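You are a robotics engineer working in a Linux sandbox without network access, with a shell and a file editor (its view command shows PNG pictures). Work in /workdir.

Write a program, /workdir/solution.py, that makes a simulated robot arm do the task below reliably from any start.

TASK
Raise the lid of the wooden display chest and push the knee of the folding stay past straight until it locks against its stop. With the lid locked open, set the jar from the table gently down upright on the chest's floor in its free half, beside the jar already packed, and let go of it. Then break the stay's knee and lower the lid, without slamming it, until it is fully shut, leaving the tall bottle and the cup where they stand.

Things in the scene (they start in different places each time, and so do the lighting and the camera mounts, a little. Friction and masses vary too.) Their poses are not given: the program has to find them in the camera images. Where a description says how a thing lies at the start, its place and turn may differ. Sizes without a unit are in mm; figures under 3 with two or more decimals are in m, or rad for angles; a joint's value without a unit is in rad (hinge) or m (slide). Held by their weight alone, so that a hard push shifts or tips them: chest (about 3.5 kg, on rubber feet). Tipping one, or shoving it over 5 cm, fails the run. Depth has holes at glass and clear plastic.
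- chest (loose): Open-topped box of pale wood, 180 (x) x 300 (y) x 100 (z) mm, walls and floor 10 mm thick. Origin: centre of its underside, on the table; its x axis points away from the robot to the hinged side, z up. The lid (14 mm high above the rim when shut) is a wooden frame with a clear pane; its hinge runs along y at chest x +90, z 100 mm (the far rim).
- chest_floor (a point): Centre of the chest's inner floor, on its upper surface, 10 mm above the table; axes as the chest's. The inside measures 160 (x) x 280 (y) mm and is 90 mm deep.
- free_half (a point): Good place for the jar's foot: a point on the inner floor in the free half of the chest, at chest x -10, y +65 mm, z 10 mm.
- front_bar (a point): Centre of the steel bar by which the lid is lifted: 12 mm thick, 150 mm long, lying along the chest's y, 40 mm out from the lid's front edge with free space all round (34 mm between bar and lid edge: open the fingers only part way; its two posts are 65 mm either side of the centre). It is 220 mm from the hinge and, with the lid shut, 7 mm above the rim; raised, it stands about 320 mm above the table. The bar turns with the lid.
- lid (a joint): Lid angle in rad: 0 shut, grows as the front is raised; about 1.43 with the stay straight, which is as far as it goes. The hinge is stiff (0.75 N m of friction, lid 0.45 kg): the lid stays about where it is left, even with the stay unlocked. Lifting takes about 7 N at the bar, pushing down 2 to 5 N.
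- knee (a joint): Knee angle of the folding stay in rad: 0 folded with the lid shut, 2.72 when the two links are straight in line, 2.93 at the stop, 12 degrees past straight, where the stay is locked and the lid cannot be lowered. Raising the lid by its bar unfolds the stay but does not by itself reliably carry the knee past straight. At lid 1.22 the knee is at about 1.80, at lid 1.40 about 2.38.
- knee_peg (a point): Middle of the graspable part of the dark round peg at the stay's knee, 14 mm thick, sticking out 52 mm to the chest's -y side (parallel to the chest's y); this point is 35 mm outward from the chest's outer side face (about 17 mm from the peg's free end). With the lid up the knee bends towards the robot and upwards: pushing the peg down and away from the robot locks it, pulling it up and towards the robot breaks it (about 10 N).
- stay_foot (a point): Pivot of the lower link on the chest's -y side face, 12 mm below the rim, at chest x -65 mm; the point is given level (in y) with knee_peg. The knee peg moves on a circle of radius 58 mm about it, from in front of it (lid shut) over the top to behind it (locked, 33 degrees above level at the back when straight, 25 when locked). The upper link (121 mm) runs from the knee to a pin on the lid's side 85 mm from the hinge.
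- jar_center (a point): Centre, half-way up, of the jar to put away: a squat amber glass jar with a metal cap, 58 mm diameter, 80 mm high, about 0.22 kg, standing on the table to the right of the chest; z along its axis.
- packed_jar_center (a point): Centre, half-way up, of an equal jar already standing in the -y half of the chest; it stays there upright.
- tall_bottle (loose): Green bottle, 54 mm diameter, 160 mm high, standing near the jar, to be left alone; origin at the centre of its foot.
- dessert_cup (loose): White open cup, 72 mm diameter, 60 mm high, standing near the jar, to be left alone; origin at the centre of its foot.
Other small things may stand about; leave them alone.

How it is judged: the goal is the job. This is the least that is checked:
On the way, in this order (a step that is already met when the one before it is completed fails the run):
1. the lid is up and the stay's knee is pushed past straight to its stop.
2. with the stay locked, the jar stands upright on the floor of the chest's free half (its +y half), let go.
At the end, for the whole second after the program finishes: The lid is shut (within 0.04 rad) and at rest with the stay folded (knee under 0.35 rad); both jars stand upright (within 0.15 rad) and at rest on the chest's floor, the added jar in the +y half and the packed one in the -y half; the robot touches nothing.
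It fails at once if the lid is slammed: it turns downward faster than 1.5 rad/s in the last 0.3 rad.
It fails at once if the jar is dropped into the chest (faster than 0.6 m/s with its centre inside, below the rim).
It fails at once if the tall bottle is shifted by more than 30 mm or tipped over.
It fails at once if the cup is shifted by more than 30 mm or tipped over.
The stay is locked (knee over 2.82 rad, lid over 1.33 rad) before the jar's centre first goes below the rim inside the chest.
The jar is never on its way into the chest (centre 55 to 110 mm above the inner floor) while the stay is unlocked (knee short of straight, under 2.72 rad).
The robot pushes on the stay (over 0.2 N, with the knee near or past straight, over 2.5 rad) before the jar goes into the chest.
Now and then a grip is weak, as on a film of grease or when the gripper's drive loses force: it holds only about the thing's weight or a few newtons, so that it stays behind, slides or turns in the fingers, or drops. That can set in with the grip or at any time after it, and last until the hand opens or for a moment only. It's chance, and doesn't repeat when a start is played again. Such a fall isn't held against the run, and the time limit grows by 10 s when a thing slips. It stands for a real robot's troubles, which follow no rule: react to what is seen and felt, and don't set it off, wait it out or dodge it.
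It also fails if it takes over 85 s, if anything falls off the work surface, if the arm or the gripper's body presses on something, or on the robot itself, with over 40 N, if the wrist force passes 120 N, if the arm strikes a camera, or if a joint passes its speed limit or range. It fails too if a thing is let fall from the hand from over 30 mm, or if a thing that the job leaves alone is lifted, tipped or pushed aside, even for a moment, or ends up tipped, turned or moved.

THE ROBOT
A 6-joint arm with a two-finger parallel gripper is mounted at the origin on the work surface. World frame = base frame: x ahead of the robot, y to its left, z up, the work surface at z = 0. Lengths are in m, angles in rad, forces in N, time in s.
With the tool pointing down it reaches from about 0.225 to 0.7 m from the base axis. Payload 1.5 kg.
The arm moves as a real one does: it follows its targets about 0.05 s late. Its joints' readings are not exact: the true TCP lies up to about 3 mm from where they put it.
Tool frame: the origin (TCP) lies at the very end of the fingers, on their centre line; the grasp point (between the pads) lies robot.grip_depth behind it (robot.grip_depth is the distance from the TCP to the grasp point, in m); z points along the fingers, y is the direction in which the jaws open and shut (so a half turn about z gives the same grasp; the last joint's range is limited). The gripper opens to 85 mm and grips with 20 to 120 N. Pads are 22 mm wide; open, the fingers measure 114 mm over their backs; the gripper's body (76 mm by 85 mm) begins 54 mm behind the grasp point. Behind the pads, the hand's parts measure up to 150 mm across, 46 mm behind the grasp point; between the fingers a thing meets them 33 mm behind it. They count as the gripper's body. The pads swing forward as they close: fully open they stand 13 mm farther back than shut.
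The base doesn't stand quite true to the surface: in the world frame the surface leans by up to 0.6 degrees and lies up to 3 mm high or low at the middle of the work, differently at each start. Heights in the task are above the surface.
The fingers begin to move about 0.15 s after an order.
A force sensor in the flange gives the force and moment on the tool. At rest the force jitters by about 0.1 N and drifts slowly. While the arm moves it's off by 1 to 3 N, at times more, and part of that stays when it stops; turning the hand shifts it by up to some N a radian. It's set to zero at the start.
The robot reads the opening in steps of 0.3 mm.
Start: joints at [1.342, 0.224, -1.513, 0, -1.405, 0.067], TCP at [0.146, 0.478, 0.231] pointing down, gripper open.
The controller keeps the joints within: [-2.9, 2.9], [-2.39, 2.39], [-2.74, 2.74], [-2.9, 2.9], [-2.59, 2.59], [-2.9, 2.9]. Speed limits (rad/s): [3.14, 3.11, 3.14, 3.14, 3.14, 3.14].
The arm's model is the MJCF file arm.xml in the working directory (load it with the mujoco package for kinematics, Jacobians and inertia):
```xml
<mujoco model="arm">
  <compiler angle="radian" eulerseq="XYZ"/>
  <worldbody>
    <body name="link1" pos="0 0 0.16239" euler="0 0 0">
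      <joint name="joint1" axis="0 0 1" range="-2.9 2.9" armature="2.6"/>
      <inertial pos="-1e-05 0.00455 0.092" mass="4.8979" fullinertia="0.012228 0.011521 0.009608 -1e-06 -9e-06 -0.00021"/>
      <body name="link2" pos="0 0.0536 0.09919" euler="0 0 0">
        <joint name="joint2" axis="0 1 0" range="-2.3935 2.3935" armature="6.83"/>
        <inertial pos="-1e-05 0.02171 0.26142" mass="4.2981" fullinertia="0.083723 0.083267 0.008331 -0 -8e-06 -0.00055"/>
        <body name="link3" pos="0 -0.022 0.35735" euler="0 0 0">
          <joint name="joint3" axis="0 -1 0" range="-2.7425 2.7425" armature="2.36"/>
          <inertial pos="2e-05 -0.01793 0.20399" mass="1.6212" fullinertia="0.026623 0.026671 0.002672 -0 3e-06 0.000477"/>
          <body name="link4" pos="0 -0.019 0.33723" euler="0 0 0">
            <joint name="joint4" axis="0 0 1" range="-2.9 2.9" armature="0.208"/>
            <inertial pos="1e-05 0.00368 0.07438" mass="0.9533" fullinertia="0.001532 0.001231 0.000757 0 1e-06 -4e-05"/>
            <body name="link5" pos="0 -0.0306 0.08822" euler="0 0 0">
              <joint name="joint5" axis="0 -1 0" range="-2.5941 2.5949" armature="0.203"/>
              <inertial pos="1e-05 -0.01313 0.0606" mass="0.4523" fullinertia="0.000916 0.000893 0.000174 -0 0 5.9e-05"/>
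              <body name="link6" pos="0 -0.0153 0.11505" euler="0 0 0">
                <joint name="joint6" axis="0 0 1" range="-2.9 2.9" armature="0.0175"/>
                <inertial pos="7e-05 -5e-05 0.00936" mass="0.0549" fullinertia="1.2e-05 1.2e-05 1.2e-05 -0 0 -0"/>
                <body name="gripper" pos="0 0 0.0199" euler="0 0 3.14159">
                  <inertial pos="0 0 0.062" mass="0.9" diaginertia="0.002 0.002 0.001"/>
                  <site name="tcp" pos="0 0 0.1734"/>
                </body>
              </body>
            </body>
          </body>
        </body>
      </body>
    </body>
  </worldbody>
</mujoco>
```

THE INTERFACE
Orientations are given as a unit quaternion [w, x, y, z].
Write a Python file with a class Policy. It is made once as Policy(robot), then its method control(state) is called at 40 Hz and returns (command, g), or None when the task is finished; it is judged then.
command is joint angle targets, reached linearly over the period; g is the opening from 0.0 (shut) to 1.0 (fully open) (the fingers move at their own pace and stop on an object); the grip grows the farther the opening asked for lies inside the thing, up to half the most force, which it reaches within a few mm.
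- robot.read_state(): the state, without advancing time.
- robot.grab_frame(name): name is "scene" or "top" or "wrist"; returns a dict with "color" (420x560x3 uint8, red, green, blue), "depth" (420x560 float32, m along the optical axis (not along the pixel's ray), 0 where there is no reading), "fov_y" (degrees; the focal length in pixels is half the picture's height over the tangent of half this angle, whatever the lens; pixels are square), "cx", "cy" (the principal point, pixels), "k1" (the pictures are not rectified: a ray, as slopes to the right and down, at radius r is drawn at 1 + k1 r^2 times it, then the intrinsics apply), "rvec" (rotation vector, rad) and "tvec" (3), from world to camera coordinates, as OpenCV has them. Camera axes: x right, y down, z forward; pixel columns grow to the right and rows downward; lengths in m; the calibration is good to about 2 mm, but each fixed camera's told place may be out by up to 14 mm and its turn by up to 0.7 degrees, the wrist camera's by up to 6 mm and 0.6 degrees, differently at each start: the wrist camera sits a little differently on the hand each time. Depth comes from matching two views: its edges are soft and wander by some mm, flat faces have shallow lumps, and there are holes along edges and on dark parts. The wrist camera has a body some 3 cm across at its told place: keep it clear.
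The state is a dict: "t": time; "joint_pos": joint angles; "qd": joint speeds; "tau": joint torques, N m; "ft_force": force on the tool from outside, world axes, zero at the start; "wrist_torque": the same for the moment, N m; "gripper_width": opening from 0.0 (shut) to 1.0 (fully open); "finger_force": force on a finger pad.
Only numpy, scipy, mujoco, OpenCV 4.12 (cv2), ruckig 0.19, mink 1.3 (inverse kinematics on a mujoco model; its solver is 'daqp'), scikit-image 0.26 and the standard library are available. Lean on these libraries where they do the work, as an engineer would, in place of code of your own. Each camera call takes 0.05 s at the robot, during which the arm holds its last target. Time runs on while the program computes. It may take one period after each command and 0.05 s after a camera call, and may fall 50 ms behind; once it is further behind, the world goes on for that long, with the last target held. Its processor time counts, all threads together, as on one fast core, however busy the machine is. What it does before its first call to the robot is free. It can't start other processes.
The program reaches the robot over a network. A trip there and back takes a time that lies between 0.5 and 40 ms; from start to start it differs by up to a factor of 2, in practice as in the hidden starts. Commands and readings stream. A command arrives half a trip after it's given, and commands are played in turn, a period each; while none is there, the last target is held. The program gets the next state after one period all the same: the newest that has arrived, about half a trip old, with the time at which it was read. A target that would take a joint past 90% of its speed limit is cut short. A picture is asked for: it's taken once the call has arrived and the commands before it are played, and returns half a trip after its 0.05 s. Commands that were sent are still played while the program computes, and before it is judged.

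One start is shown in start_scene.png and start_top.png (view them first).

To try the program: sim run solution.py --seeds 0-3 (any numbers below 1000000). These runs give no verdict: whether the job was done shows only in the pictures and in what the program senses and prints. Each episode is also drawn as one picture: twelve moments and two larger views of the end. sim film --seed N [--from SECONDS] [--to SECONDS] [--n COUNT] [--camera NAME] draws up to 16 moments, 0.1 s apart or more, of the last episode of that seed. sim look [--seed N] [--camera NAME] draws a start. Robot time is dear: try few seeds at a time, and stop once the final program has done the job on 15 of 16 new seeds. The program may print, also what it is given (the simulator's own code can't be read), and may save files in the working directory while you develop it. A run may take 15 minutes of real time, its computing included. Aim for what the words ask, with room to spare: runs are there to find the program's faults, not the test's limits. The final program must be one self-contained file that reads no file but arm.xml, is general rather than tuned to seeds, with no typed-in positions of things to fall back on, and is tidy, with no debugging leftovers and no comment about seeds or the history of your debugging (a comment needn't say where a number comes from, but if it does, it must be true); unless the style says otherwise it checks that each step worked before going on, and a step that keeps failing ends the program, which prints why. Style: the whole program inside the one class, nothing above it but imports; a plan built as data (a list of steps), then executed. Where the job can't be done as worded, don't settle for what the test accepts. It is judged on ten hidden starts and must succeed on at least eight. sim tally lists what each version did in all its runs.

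View /workdir/start_scene.png

View /workdir/start_top.png

```bash
cd /workdir; ls -la; cat arm.xml; sim --help; sim run --help; sim film --help; sim look --help; nproc; python -V
```

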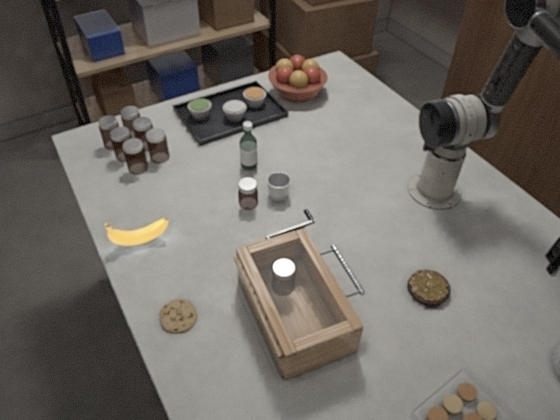

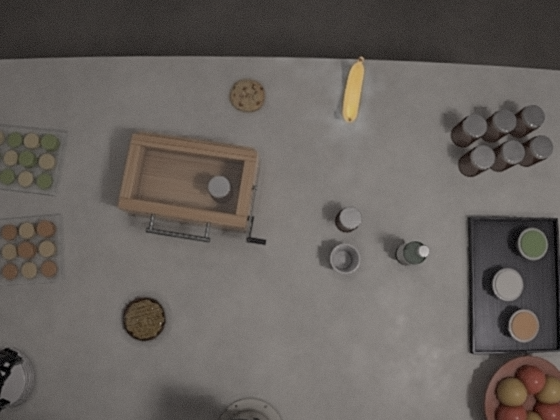

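```text
total 656
drwxr-xr-x  3 agent agent   4096 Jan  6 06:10 .
drwxr-xr-x 23 root  root    4096 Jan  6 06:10 ..
-rw-r--r--  1 agent agent   2072 Jan  1  1970 arm.xml
drwxr-xr-x  2 agent agent   4096 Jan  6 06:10 pics
-rw-r--r--  1 agent agent 333939 Jan  1  1970 start_scene.png
-rw-r--r--  1 agent agent 315463 Jan  1  1970 start_top.png
<mujoco model="arm">
  <compiler angle="radian" eulerseq="XYZ"/>
  <worldbody>
    <body name="link1" pos="0 0 0.16239" euler="0 0 0">
      <joint name="joint1" axis="0 0 1" range="-2.9 2.9" armature="2.6"/>
      <inertial pos="-1e-05 0.00455 0.092" mass="4.8979" fullinertia="0.012228 0.011521 0.009608 -1e-06 -9e-06 -0.00021"/>
      <body name="link2" pos="0 0.0536 0.09919" euler="0 0 0">
        <joint name="joint2" axis="0 1 0" range="-2.3935 2.3935" armature="6.83"/>
        <inertial pos="-1e-05 0.02171 0.26142" mass="4.2981" fullinertia="0.083723 0.083267 0.008331 -0 -8e-06 -0.00055"/>
        <body name="link3" pos="0 -0.022 0.35735" euler="0 0 0">
          <joint name="joint3" axis="0 -1 0" range="-2.7425 2.7425" armature="2.36"/>
          <inertial pos="2e-05 -0.01793 0.20399" mass="1.6212" fullinertia="0.026623 0.026671 0.002672 -0 3e-06 0.000477"/>
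          <body name="link4" pos="0 -0.019 0.33723" euler="0 0 0">
            <joint name="joint4" axis="0 0 1" range="-2.9 2.9" armature="0.208"/>
            <inertial pos="1e-05 0.00368 0.07438" mass="0.9533" fullinertia="0.001532 0.001231 0.000757 0 1e-06 -4e-05"/>
            <body name="link5" pos="0 -0.0306 0.08822" euler="0 0 0">
              <joint name="joint5" axis="0 -1 0" range="-2.5941 2.5949" armature="0.203"/>
              <inertial pos="1e-05 -0.01313 0.0606" mass="0.4523" fullinertia="0.000916 0.000893 0.000174 -0 0 5.9e-05"/>
              <body name="link6" pos="0 -0.0153 0.11505" euler="0 0 0">
                <joint name="joint6" axis="0 0 1" range="-2.9 2.9" armature="0.0175"/>
                <inertial pos="7e-05 -5e-05 0.00936" mass="0.0549" fullinertia="1.2e-05 1.2e-05 1.2e-05 -0 0 -0"/>
                <body name="gripper" pos="0 0 0.0199" euler="0 0 3.14159">
                  <inertial pos="0 0 0.062" mass="0.9" diaginertia="0.002 0.002 0.001"/>
                  <site name="tcp" pos="0 0 0.1734"/>
                </body>
              </body>
            </body>
          </body>
        </body>
      </body>
    </body>
  </worldbody>
</mujoco>usage: sim [-h] {run,look,film,tally} ...

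positional arguments:
  {run,look,film,tally}

options:
  -h, --help            show this help message and exit
usage: sim run [-h] [--seeds SEEDS] [--film] program

positional arguments:
  program

options:
  -h, --help     show this help message and exit
  --seeds SEEDS
  --film
usage: sim film [-h] [--seed SEED] [--from START] [--to STOP] [--n N]
                [--camera CAMERA]

options:
  -h, --help       show this help message and exit
  --seed SEED
  --from START
  --to STOP
  --n N
  --camera CAMERA
usage: sim look [-h] [--seed SEED] [--camera CAMERA]

options:
  -h, --help       show this help message and exit
  --seed SEED
  --camera CAMERA
4
Python 3.13.15
```

```bash
cd /workdir; for s in 1 2 3; do sim look --seed $s; done; sim look --seed 1 --camera wrist; ls pics; sim tally
```

```text
picture: /workdir/pics/look_1.png
picture: /workdir/pics/look_2.png
picture: /workdir/pics/look_3.png
picture: /workdir/pics/look_4.png
look_1.png
look_2.png
look_3.png
look_4.png
no runs yet
```

```bash
cd /workdir; python -c "
import cv2,numpy as np
I=[cv2.imread(f'pics/look_{i}.png') for i in (1,2,3,4)]
print([i.shape for i in I])
"
```

View /workdir/pics/look_1.png

View /workdir/pics/look_2.png

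View /workdir/pics/look_4.png

```text
[(420, 560, 3), (420, 560, 3), (420, 560, 3), (420, 560, 3)]
```

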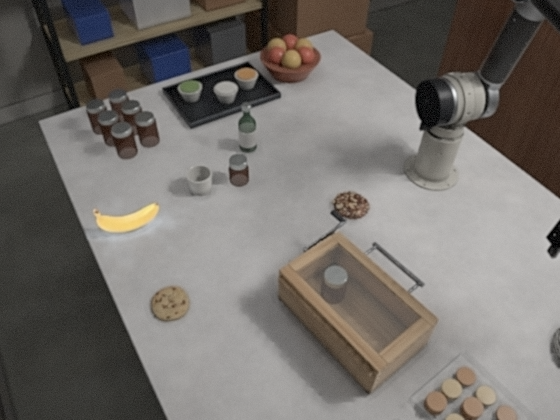

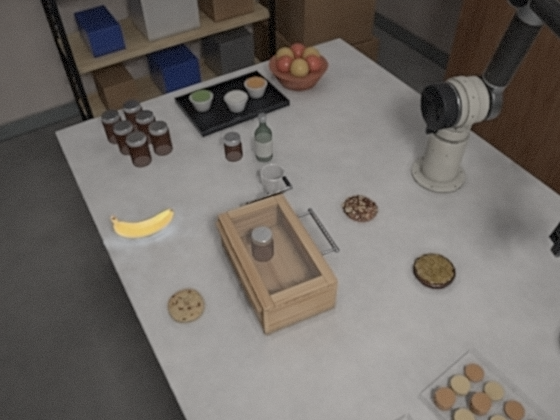

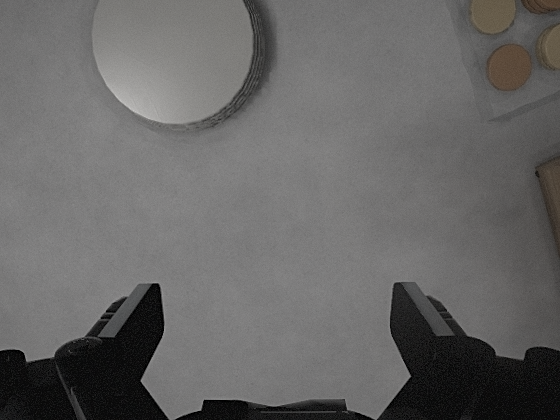

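```bash
cd /workdir; for s in 1 2 3 4 5 6 7 8 9 10 11 12; do sim look --seed $s --camera top; done >/tmp/l.txt; python -c "
import cv2,numpy as np
I=[cv2.imread(l.split()[-1]) for l in open('/tmp/l.txt')]
cv2.imwrite('/tmp/m.png',np.vstack([np.hstack(I[i:i+3]) for i in range(0,12,3)]))
"
```

View /tmp/m.png

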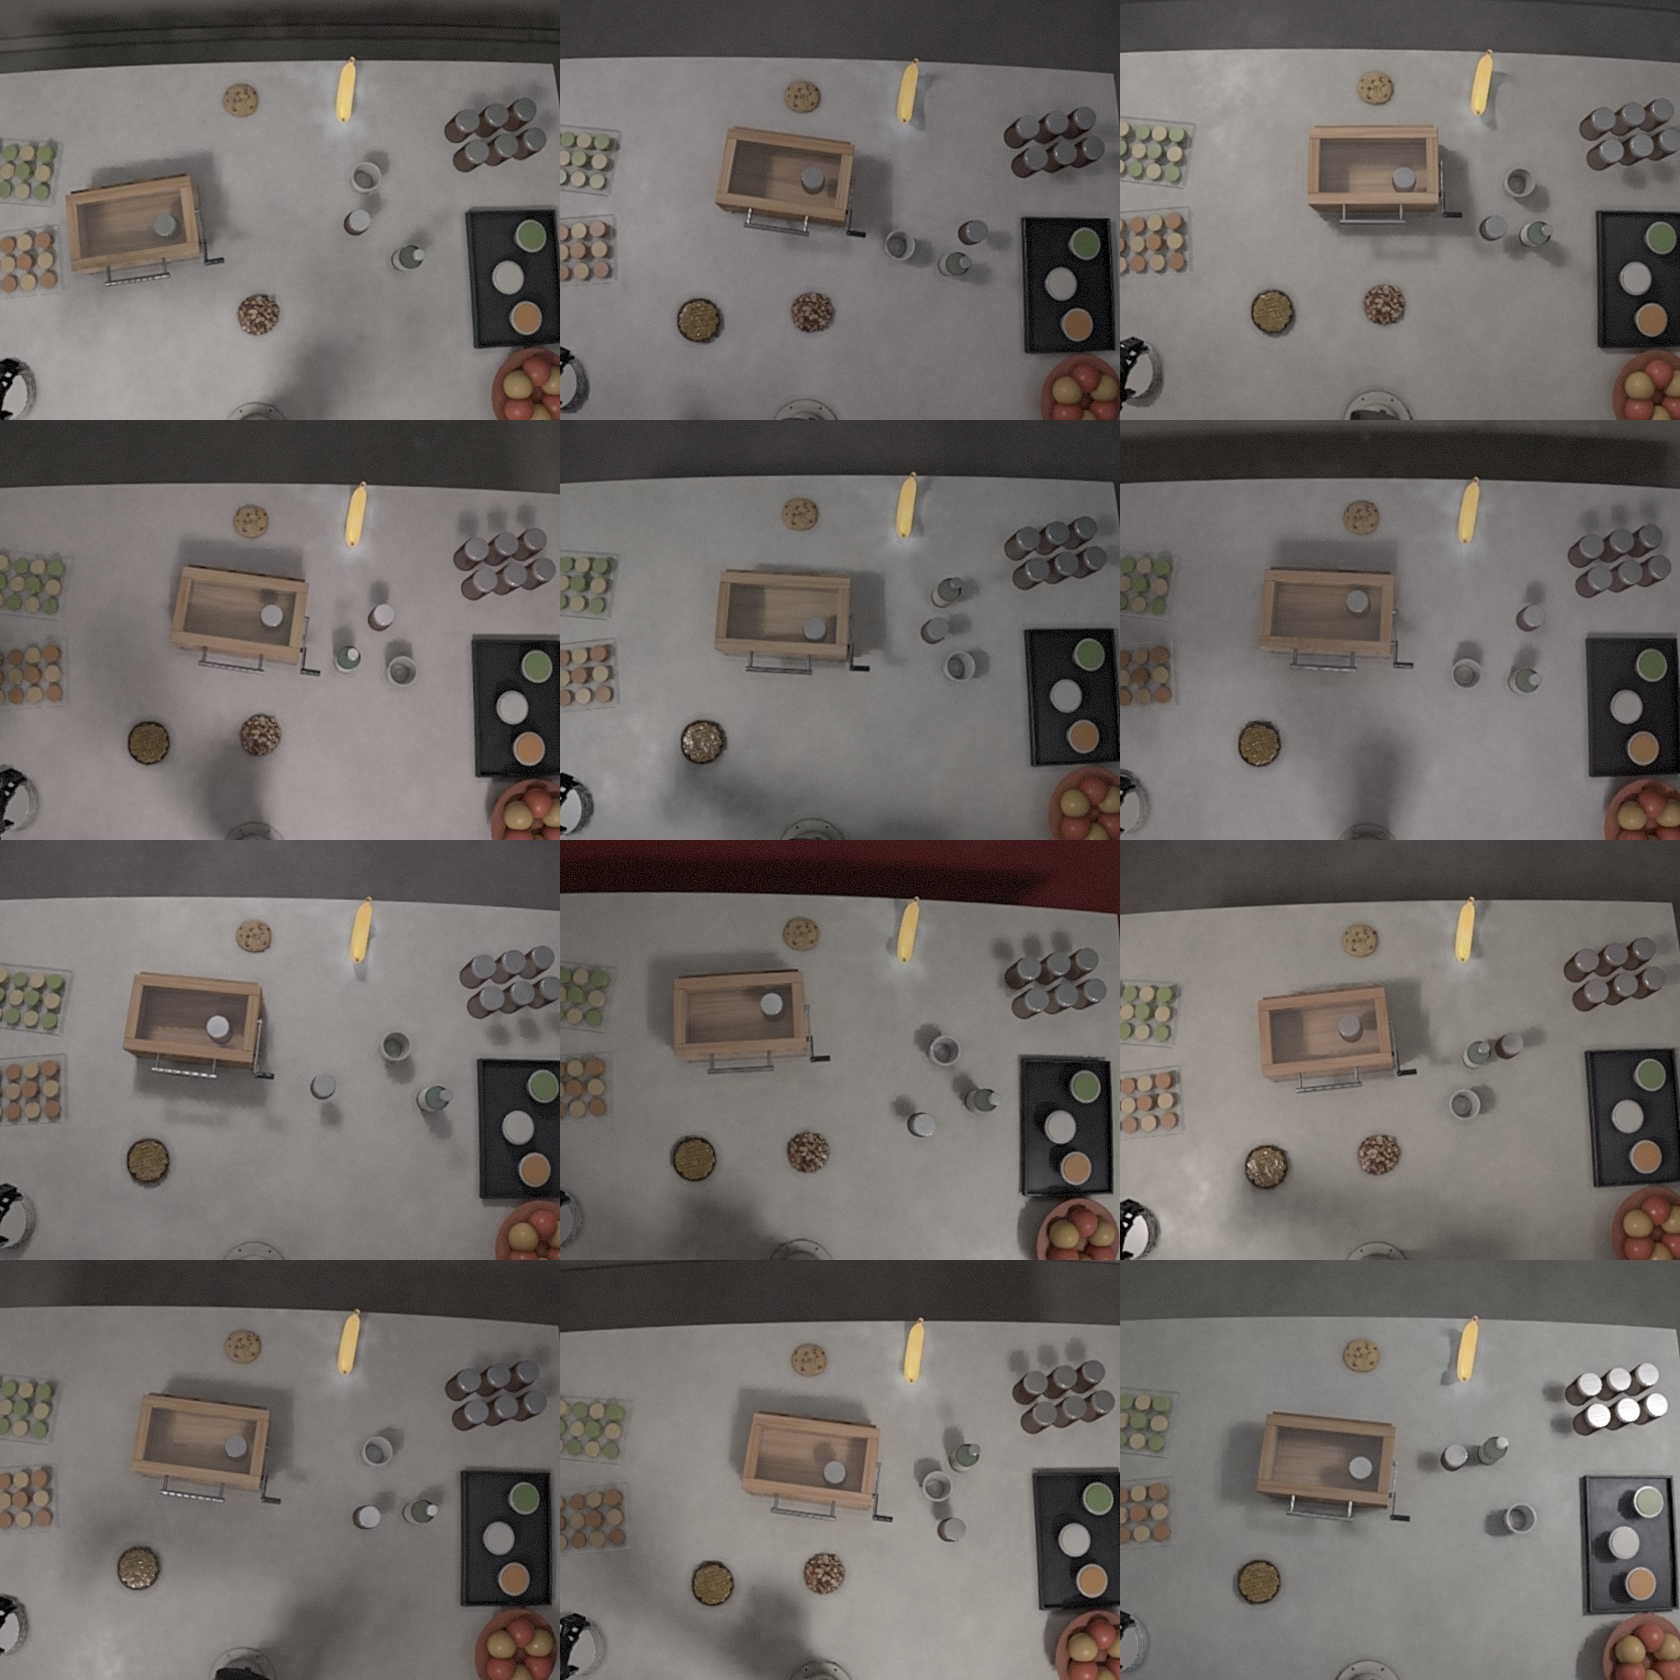

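```bash
cd /workdir; mkdir -p data; cat > probe1.py <<'E'
import numpy as np, pickle, time, os
class Policy:
    def __init__(s, robot):
        s.r=robot; s.k=0; s.d={}
        print([a for a in dir(robot) if not a.startswith('_')], robot.grip_depth)
    def control(s, st):
        if s.k==0:
            s.q=np.array(st['joint_pos']); print(st)
            s.d={n:s.r.grab_frame(n) for n in ('scene','top','wrist')}; s.d['state']=st
        s.k+=1
        if s.k>40:
            s.d['shut']=s.r.grab_frame('wrist'); s.d['state2']=st
            n=len([f for f in os.listdir('data') if f.startswith('p1_')])
            fn='data/p1_%d.pkl'%int(abs(s.d['top']['tvec'][0])*1e6)
            pickle.dump(s.d,open(fn,'wb')); print(fn)
            print(s.w)
            return None
        s.w=getattr(s,'w',[])+[(round(st['t'],3),round(st['gripper_width'],3),round(st['finger_force'],1))]
        return s.q,0.0
E
sim run probe1.py --seeds 1-4; ls data
```

```text
seed 1: ran (2.59 s)
  peaks (forces smoothed over 0.04 s; joint_speed as a share of its limit): {'wrist_N': 0.06, 'joint_speed': 0.0}
  printed:
    ['PlanningError', 'grab_frame', 'grip_depth', 'read_state'] 0.0187
    {'t': 0.0, 'joint_pos': array([ 1.34161000e+00,  2.24363687e-01, -1.51387286e+00,  1.07617887e-04,
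           -1.40459688e+00,  6.66057164e-02]), 'qd': array([-0.00063329,  0.00048582, -0.00284095,  0.00026395,  0.00366323,
            0.00239407]), 'tau': array([-1.50166660e-01, -1.81722463e+01,  1.70115524e+01, -5.97796374e-01,
            7.84209491e-03,  5.83853037e-03]), 'ft_force': array([0., 0., 0.]), 'wrist_torque': array([0.00487564, 0.00325024, 0.00183719]), 'finger_force': 0.0, 'gripper_width': 1.001463700234192}
    data/p1_24279.pkl
    [(0.0, 1.001, 0.0), (0.233, 1.001, 0.0), (0.258, 1.001, 0.0), (0.283, 1.001, 0.0), (0.308, 1.001, 0.0), (0.333, 1.001, 0.0), (0.358, 1.001, 0.0), (0.383, 1.001, 0.0), (0.408, 0.972, 0.0), (0.433, 0.934, 0.0), (0.458, 0.895, 0.0), (0.483, 0.857, 0.0), (0.508, 0.818, 0.0), (0.533, 0.776, 0.0), (0.558, 0.734, 0.0), (0.583, 0.692, 0.0), (0.608, 0.647, 0.0), (0.633, 0.605, 0.0), (0.658, 0.56, 0.0), (0.683, 0.515, 0.0), (0.708, 0.47, 0.0), (0.733, 0.422, 0.0), (0.758, 0.377, 0.0), (0.783, 0.332, 0.0), (0.808, 0.283, 0.0), (0.833, 0.235, 0.0), (0.858, 0.19, 0.0), (0.883, 0.145, 0.0), (0.908, 0.1, 0.0), (0.933, 0.055, 0.0), (0.958, 0.013, 0.0), (0.983, 0.003, 0.0), (1.008, 0.0, 0.0), (1.033, 0.0, 0.0), (1.058, 0.0, 0.0), (1.083, 0.0, 0.0), (1.108, 0.0, 0.0), (1.133, 0.0, 0.0), (1.158, 0.0, 0.0), (1.183, 0.0, 0.0)]
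seed 2: ran (2.66 s)
  peaks (forces smoothed over 0.04 s; joint_speed as a share of its limit): {'wrist_N': 0.07, 'joint_speed': 0.0}
  printed:
    ['PlanningError', 'grab_frame', 'grip_depth', 'read_state'] 0.0187
    {'t': 0.0, 'joint_pos': array([ 1.34161636e+00,  2.24369458e-01, -1.51386299e+00,  1.14922537e-04,
           -1.40460625e+00,  6.66152594e-02]), 'qd': array([-0.00092152, -0.00133866,  0.00158557,  0.00104187,  0.00208142,
           -0.00226308]), 'tau': array([ 2.74109064e-02, -2.53939006e+01,  1.26597525e+01, -5.82019892e-01,
           -1.76615477e-02, -4.53704893e-03]), 'ft_force': array([0., 0., 0.]), 'wrist_torque': array([-7.48465362e-05,  7.08323313e-04,  5.34141972e-04]), 'finger_force': 0.0, 'gripper_width': 1.001463700234192}
    data/p1_65400.pkl
    [(0.0, 1.001, 0.0), (0.275, 1.001, 0.0), (0.3, 1.001, 0.0), (0.325, 1.001, 0.0), (0.35, 1.001, 0.0), (0.375, 1.001, 0.0), (0.4, 1.001, 0.0), (0.425, 1.001, 0.0), (0.45, 0.995, 0.0), (0.475, 0.96, 0.0), (0.5, 0.921, 0.0), (0.525, 0.882, 0.0), (0.55, 0.844, 0.0), (0.575, 0.802, 0.0), (0.6, 0.763, 0.0), (0.625, 0.721, 0.0), (0.65, 0.676, 0.0), (0.675, 0.634, 0.0), (0.7, 0.589, 0.0), (0.725, 0.544, 0.0), (0.75, 0.499, 0.0), (0.775, 0.454, 0.0), (0.8, 0.409, 0.0), (0.825, 0.361, 0.0), (0.85, 0.316, 0.0), (0.875, 0.267, 0.0), (0.9, 0.222, 0.0), (0.925, 0.174, 0.0), (0.95, 0.129, 0.0), (0.975, 0.084, 0.0), (1.0, 0.039, 0.0), (1.025, 0.006, 0.0), (1.05, 0.0, 0.0), (1.075, 0.0, 0.0), (1.1, 0.0, 0.0), (1.125, 0.0, 0.0), (1.15, 0.0, 0.0), (1.175, 0.0, 0.0), (1.2, 0.0, 0.0), (1.225, 0.0, 0.0)]
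seed 3: ran (2.6 s)
  peaks (forces smoothed over 0.04 s; joint_speed as a share of its limit): {'wrist_N': 0.07, 'joint_speed': 0.0}
  printed:
    ['PlanningError', 'grab_frame', 'grip_depth', 'read_state'] 0.0187
    {'t': 0.0, 'joint_pos': array([ 1.34159684e+00,  2.24366165e-01, -1.51387525e+00,  1.10250397e-04,
           -1.40457858e+00,  6.65996622e-02]), 'qd': array([-0.00140879,  0.00134363,  0.00094853,  0.00199618, -0.00114528,
           -0.00129745]), 'tau': array([ 1.76761944e-01, -1.83371536e+01,  1.26667005e+01, -5.57713054e-01,
           -1.05850343e-02, -8.62326990e-04]), 'ft_force': array([0., 0., 0.]), 'wrist_torque': array([-0.00383832,  0.00060119,  0.00292605]), 'finger_force': 0.0, 'gripper_width': 1.001463700234192}
    data/p1_50676.pkl
    [(0.0, 1.001, 0.0), (0.233, 1.001, 0.0), (0.258, 1.001, 0.0), (0.283, 1.001, 0.0), (0.308, 1.001, 0.0), (0.333, 1.001, 0.0), (0.358, 1.001, 0.0), (0.383, 1.001, 0.0), (0.408, 0.972, 0.0), (0.433, 0.934, 0.0), (0.458, 0.895, 0.0), (0.483, 0.857, 0.0), (0.508, 0.818, 0.0), (0.533, 0.776, 0.0), (0.558, 0.734, 0.0), (0.583, 0.692, 0.0), (0.608, 0.647, 0.0), (0.633, 0.605, 0.0), (0.658, 0.56, 0.0), (0.683, 0.515, 0.0), (0.708, 0.47, 0.0), (0.733, 0.422, 0.0), (0.758, 0.377, 0.0), (0.783, 0.332, 0.0), (0.808, 0.283, 0.0), (0.833, 0.235, 0.0), (0.858, 0.19, 0.0), (0.883, 0.145, 0.0), (0.908, 0.1, 0.0), (0.933, 0.055, 0.0), (0.958, 0.013, 0.0), (0.983, 0.003, 0.0), (1.008, 0.0, 0.0), (1.033, 0.0, 0.0), (1.058, 0.0, 0.0), (1.083, 0.0, 0.0), (1.108, 0.0, 0.0), (1.133, 0.0, 0.0), (1.158, 0.0, 0.0), (1.183, 0.0, 0.0)]
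seed 4: ran (2.61 s)
  peaks (forces smoothed over 0.04 s; joint_speed as a share of its limit): {'wrist_N': 0.08, 'joint_speed': 0.0}
  printed:
    ['PlanningError', 'grab_frame', 'grip_depth', 'read_state'] 0.0187
    {'t': 0.0, 'joint_pos': array([ 1.34161057e+00,  2.24363857e-01, -1.51386904e+00,  1.25193662e-04,
           -1.40459480e+00,  6.65989041e-02]), 'qd': array([-0.00055352,  0.00065528, -0.00082154, -0.00215348, -0.00204127,
            0.00069204]), 'tau': array([-1.10285492e-01, -2.51241969e+01,  1.27006686e+01, -5.91234120e-01,
           -2.83079709e-03, -3.42382947e-03]), 'ft_force': array([0., 0., 0.]), 'wrist_torque': array([ 0.00068089, -0.00127349,  0.00595929]), 'finger_force': 0.0, 'gripper_width': 1.001463700234192}
    data/p1_40195.pkl
    [(0.0, 1.001, 0.0), (0.242, 1.001, 0.0), (0.267, 1.001, 0.0), (0.292, 1.001, 0.0), (0.317, 1.001, 0.0), (0.342, 1.001, 0.0), (0.367, 1.001, 0.0), (0.392, 1.001, 0.0), (0.417, 0.972, 0.0), (0.442, 0.934, 0.0), (0.467, 0.895, 0.0), (0.492, 0.857, 0.0), (0.517, 0.818, 0.0), (0.542, 0.776, 0.0), (0.567, 0.734, 0.0), (0.592, 0.692, 0.0), (0.617, 0.647, 0.0), (0.642, 0.605, 0.0), (0.667, 0.56, 0.0), (0.692, 0.515, 0.0), (0.717, 0.47, 0.0), (0.742, 0.422, 0.0), (0.767, 0.377, 0.0), (0.792, 0.332, 0.0), (0.817, 0.283, 0.0), (0.842, 0.235, 0.0), (0.867, 0.19, 0.0), (0.892, 0.145, 0.0), (0.917, 0.1, 0.0), (0.942, 0.055, 0.0), (0.967, 0.013, 0.0), (0.992, 0.003, 0.0), (1.017, 0.0, 0.0), (1.042, 0.0, 0.0), (1.067, 0.0, 0.0), (1.092, 0.0, 0.0), (1.117, 0.0, 0.0), (1.142, 0.0, 0.0), (1.167, 0.0, 0.0), (1.192, 0.0, 0.0)]
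seed 1 drawn, picture: /workdir/pics/film_4_1.png
seed 2 drawn, picture: /workdir/pics/film_4_2.png
seed 3 drawn, picture: /workdir/pics/film_4_3.png
seed 4 drawn, picture: /workdir/pics/film_4_4.png
4 run
p1_24279.pkl
p1_40195.pkl
p1_50676.pkl
p1_65400.pkl
```

```bash
cd /workdir; mv data/p1_24279.pkl data/s1.pkl; mv data/p1_65400.pkl data/s2.pkl; mv data/p1_50676.pkl data/s3.pkl; mv data/p1_40195.pkl data/s4.pkl
cat > ut.py <<'E'
import numpy as np, cv2, pickle, mujoco
from scipy.spatial.transform import Rotation as Ro
np.set_printoptions(precision=4,suppress=True,linewidth=160)
m=mujoco.MjModel.from_xml_path('arm.xml'); d=mujoco.MjData(m)
def fk(q):
    d.qpos[:]=q; mujoco.mj_kinematics(m,d); return d.site_xpos[0].copy(), d.site_xmat[0].reshape(3,3).copy()
def cam(f):
    R=cv2.Rodrigues(np.array(f['rvec'],float))[0]; return R.T, -R.T@np.array(f['tvec'])
def cloud(f):
    F=210/np.tan(np.radians(f['fov_y'])/2)
    u,v=np.meshgrid(np.arange(560),np.arange(420))
    a=np.stack([(u-f['cx'])/F,(v-f['cy'])/F],-1); r=a.copy()
    for _ in range(8): r=a/(1+f['k1']*(r**2).sum(-1,keepdims=True))
    P=np.concatenate([r,np.ones((420,560,1))],-1)*f['depth'][...,None]
    R,c=cam(f); return P@R.T+c
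def hmap(f,lo=-0.02,hi=0.18):
    P=cloud(f); im=cv2.applyColorMap(np.clip((P[...,2]-lo)/(hi-lo)*255,0,255).astype(np.uint8),cv2.COLORMAP_TURBO); im[f['depth']==0]=0; return im
E
python -c "
from ut import *
for s in (1,2,3,4):
    D=pickle.load(open(f'data/s{s}.pkl','rb'))
    p,R=fk(D['state']['joint_pos'])
    for n in ('scene','top','wrist'):
        f=D[n]; Rc,c=cam(f); print(s,n,c,[round(float(f[k]),3) for k in ('fov_y','cx','cy','k1')])
    print(R.T@(c-p)); print(R.T@Rc)
print(p,R)
D=pickle.load(open('data/s4.pkl','rb'))
rows=[np.hstack([D[n]['color'][...,::-1],hmap(D[n],-0.02,0.18 if n!='shut' else 0.3)]) for n in ('scene','top','shut')]
cv2.imwrite('/tmp/m.png',cv2.resize(np.vstack(rows),None,fx=1.5,fy=1.5))
"
```

View /tmp/m.png

View /workdir/pics/film_4_4.png

```text
1 scene [0.9559 0.6692 0.9841] [46.043, 274.525, 210.46, -0.08]
1 top [ 0.3396 -0.0417  1.2399] [45.18, 273.768, 209.023, -0.144]
1 wrist [0.1644 0.5467 0.3744] [56.928, 280.848, 213.218, -0.074]
[ 0.071  -0.0021 -0.1437]
[[ 0.0006 -0.9617 -0.2742]
 [ 1.      0.0006 -0.0001]
 [ 0.0002 -0.2742  0.9617]]
2 scene [0.9565 0.6933 1.0174] [46.043, 274.525, 210.46, -0.08]
2 top [ 0.3456 -0.0379  1.2519] [45.18, 273.768, 209.023, -0.144]
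2 wrist [0.1644 0.5467 0.3743] [56.928, 280.848, 213.218, -0.074]
[ 0.071  -0.0021 -0.1437]
[[ 0.0006 -0.9617 -0.2742]
 [ 1.      0.0006 -0.0001]
 [ 0.0002 -0.2742  0.9617]]
3 scene [0.95   0.6838 1.0179] [46.043, 274.525, 210.46, -0.08]
3 top [ 0.3475 -0.0491  1.2478] [45.18, 273.768, 209.023, -0.144]
3 wrist [0.1644 0.5467 0.3744] [56.928, 280.848, 213.218, -0.074]
[ 0.071  -0.0021 -0.1437]
[[ 0.0006 -0.9617 -0.2742]
 [ 1.      0.0006 -0.0001]
 [ 0.0002 -0.2742  0.9617]]
4 scene [0.9628 0.7111 1.0195] [46.043, 274.525, 210.46, -0.08]
4 top [ 0.3394 -0.0544  1.2424] [45.18, 273.768, 209.023, -0.144]
4 wrist [0.1644 0.5467 0.3744] [56.928, 280.848, 213.218, -0.074]
[ 0.071  -0.0021 -0.1437]
[[ 0.0006 -0.9617 -0.2742]
 [ 1.      0.0006 -0.    ]
 [ 0.0002 -0.2742  0.9617]]
[0.1457 0.478  0.2307] [[ 0.2915  0.9566 -0.0004]
 [ 0.9566 -0.2915 -0.0012]
 [-0.0012 -0.     -1.    ]]
```

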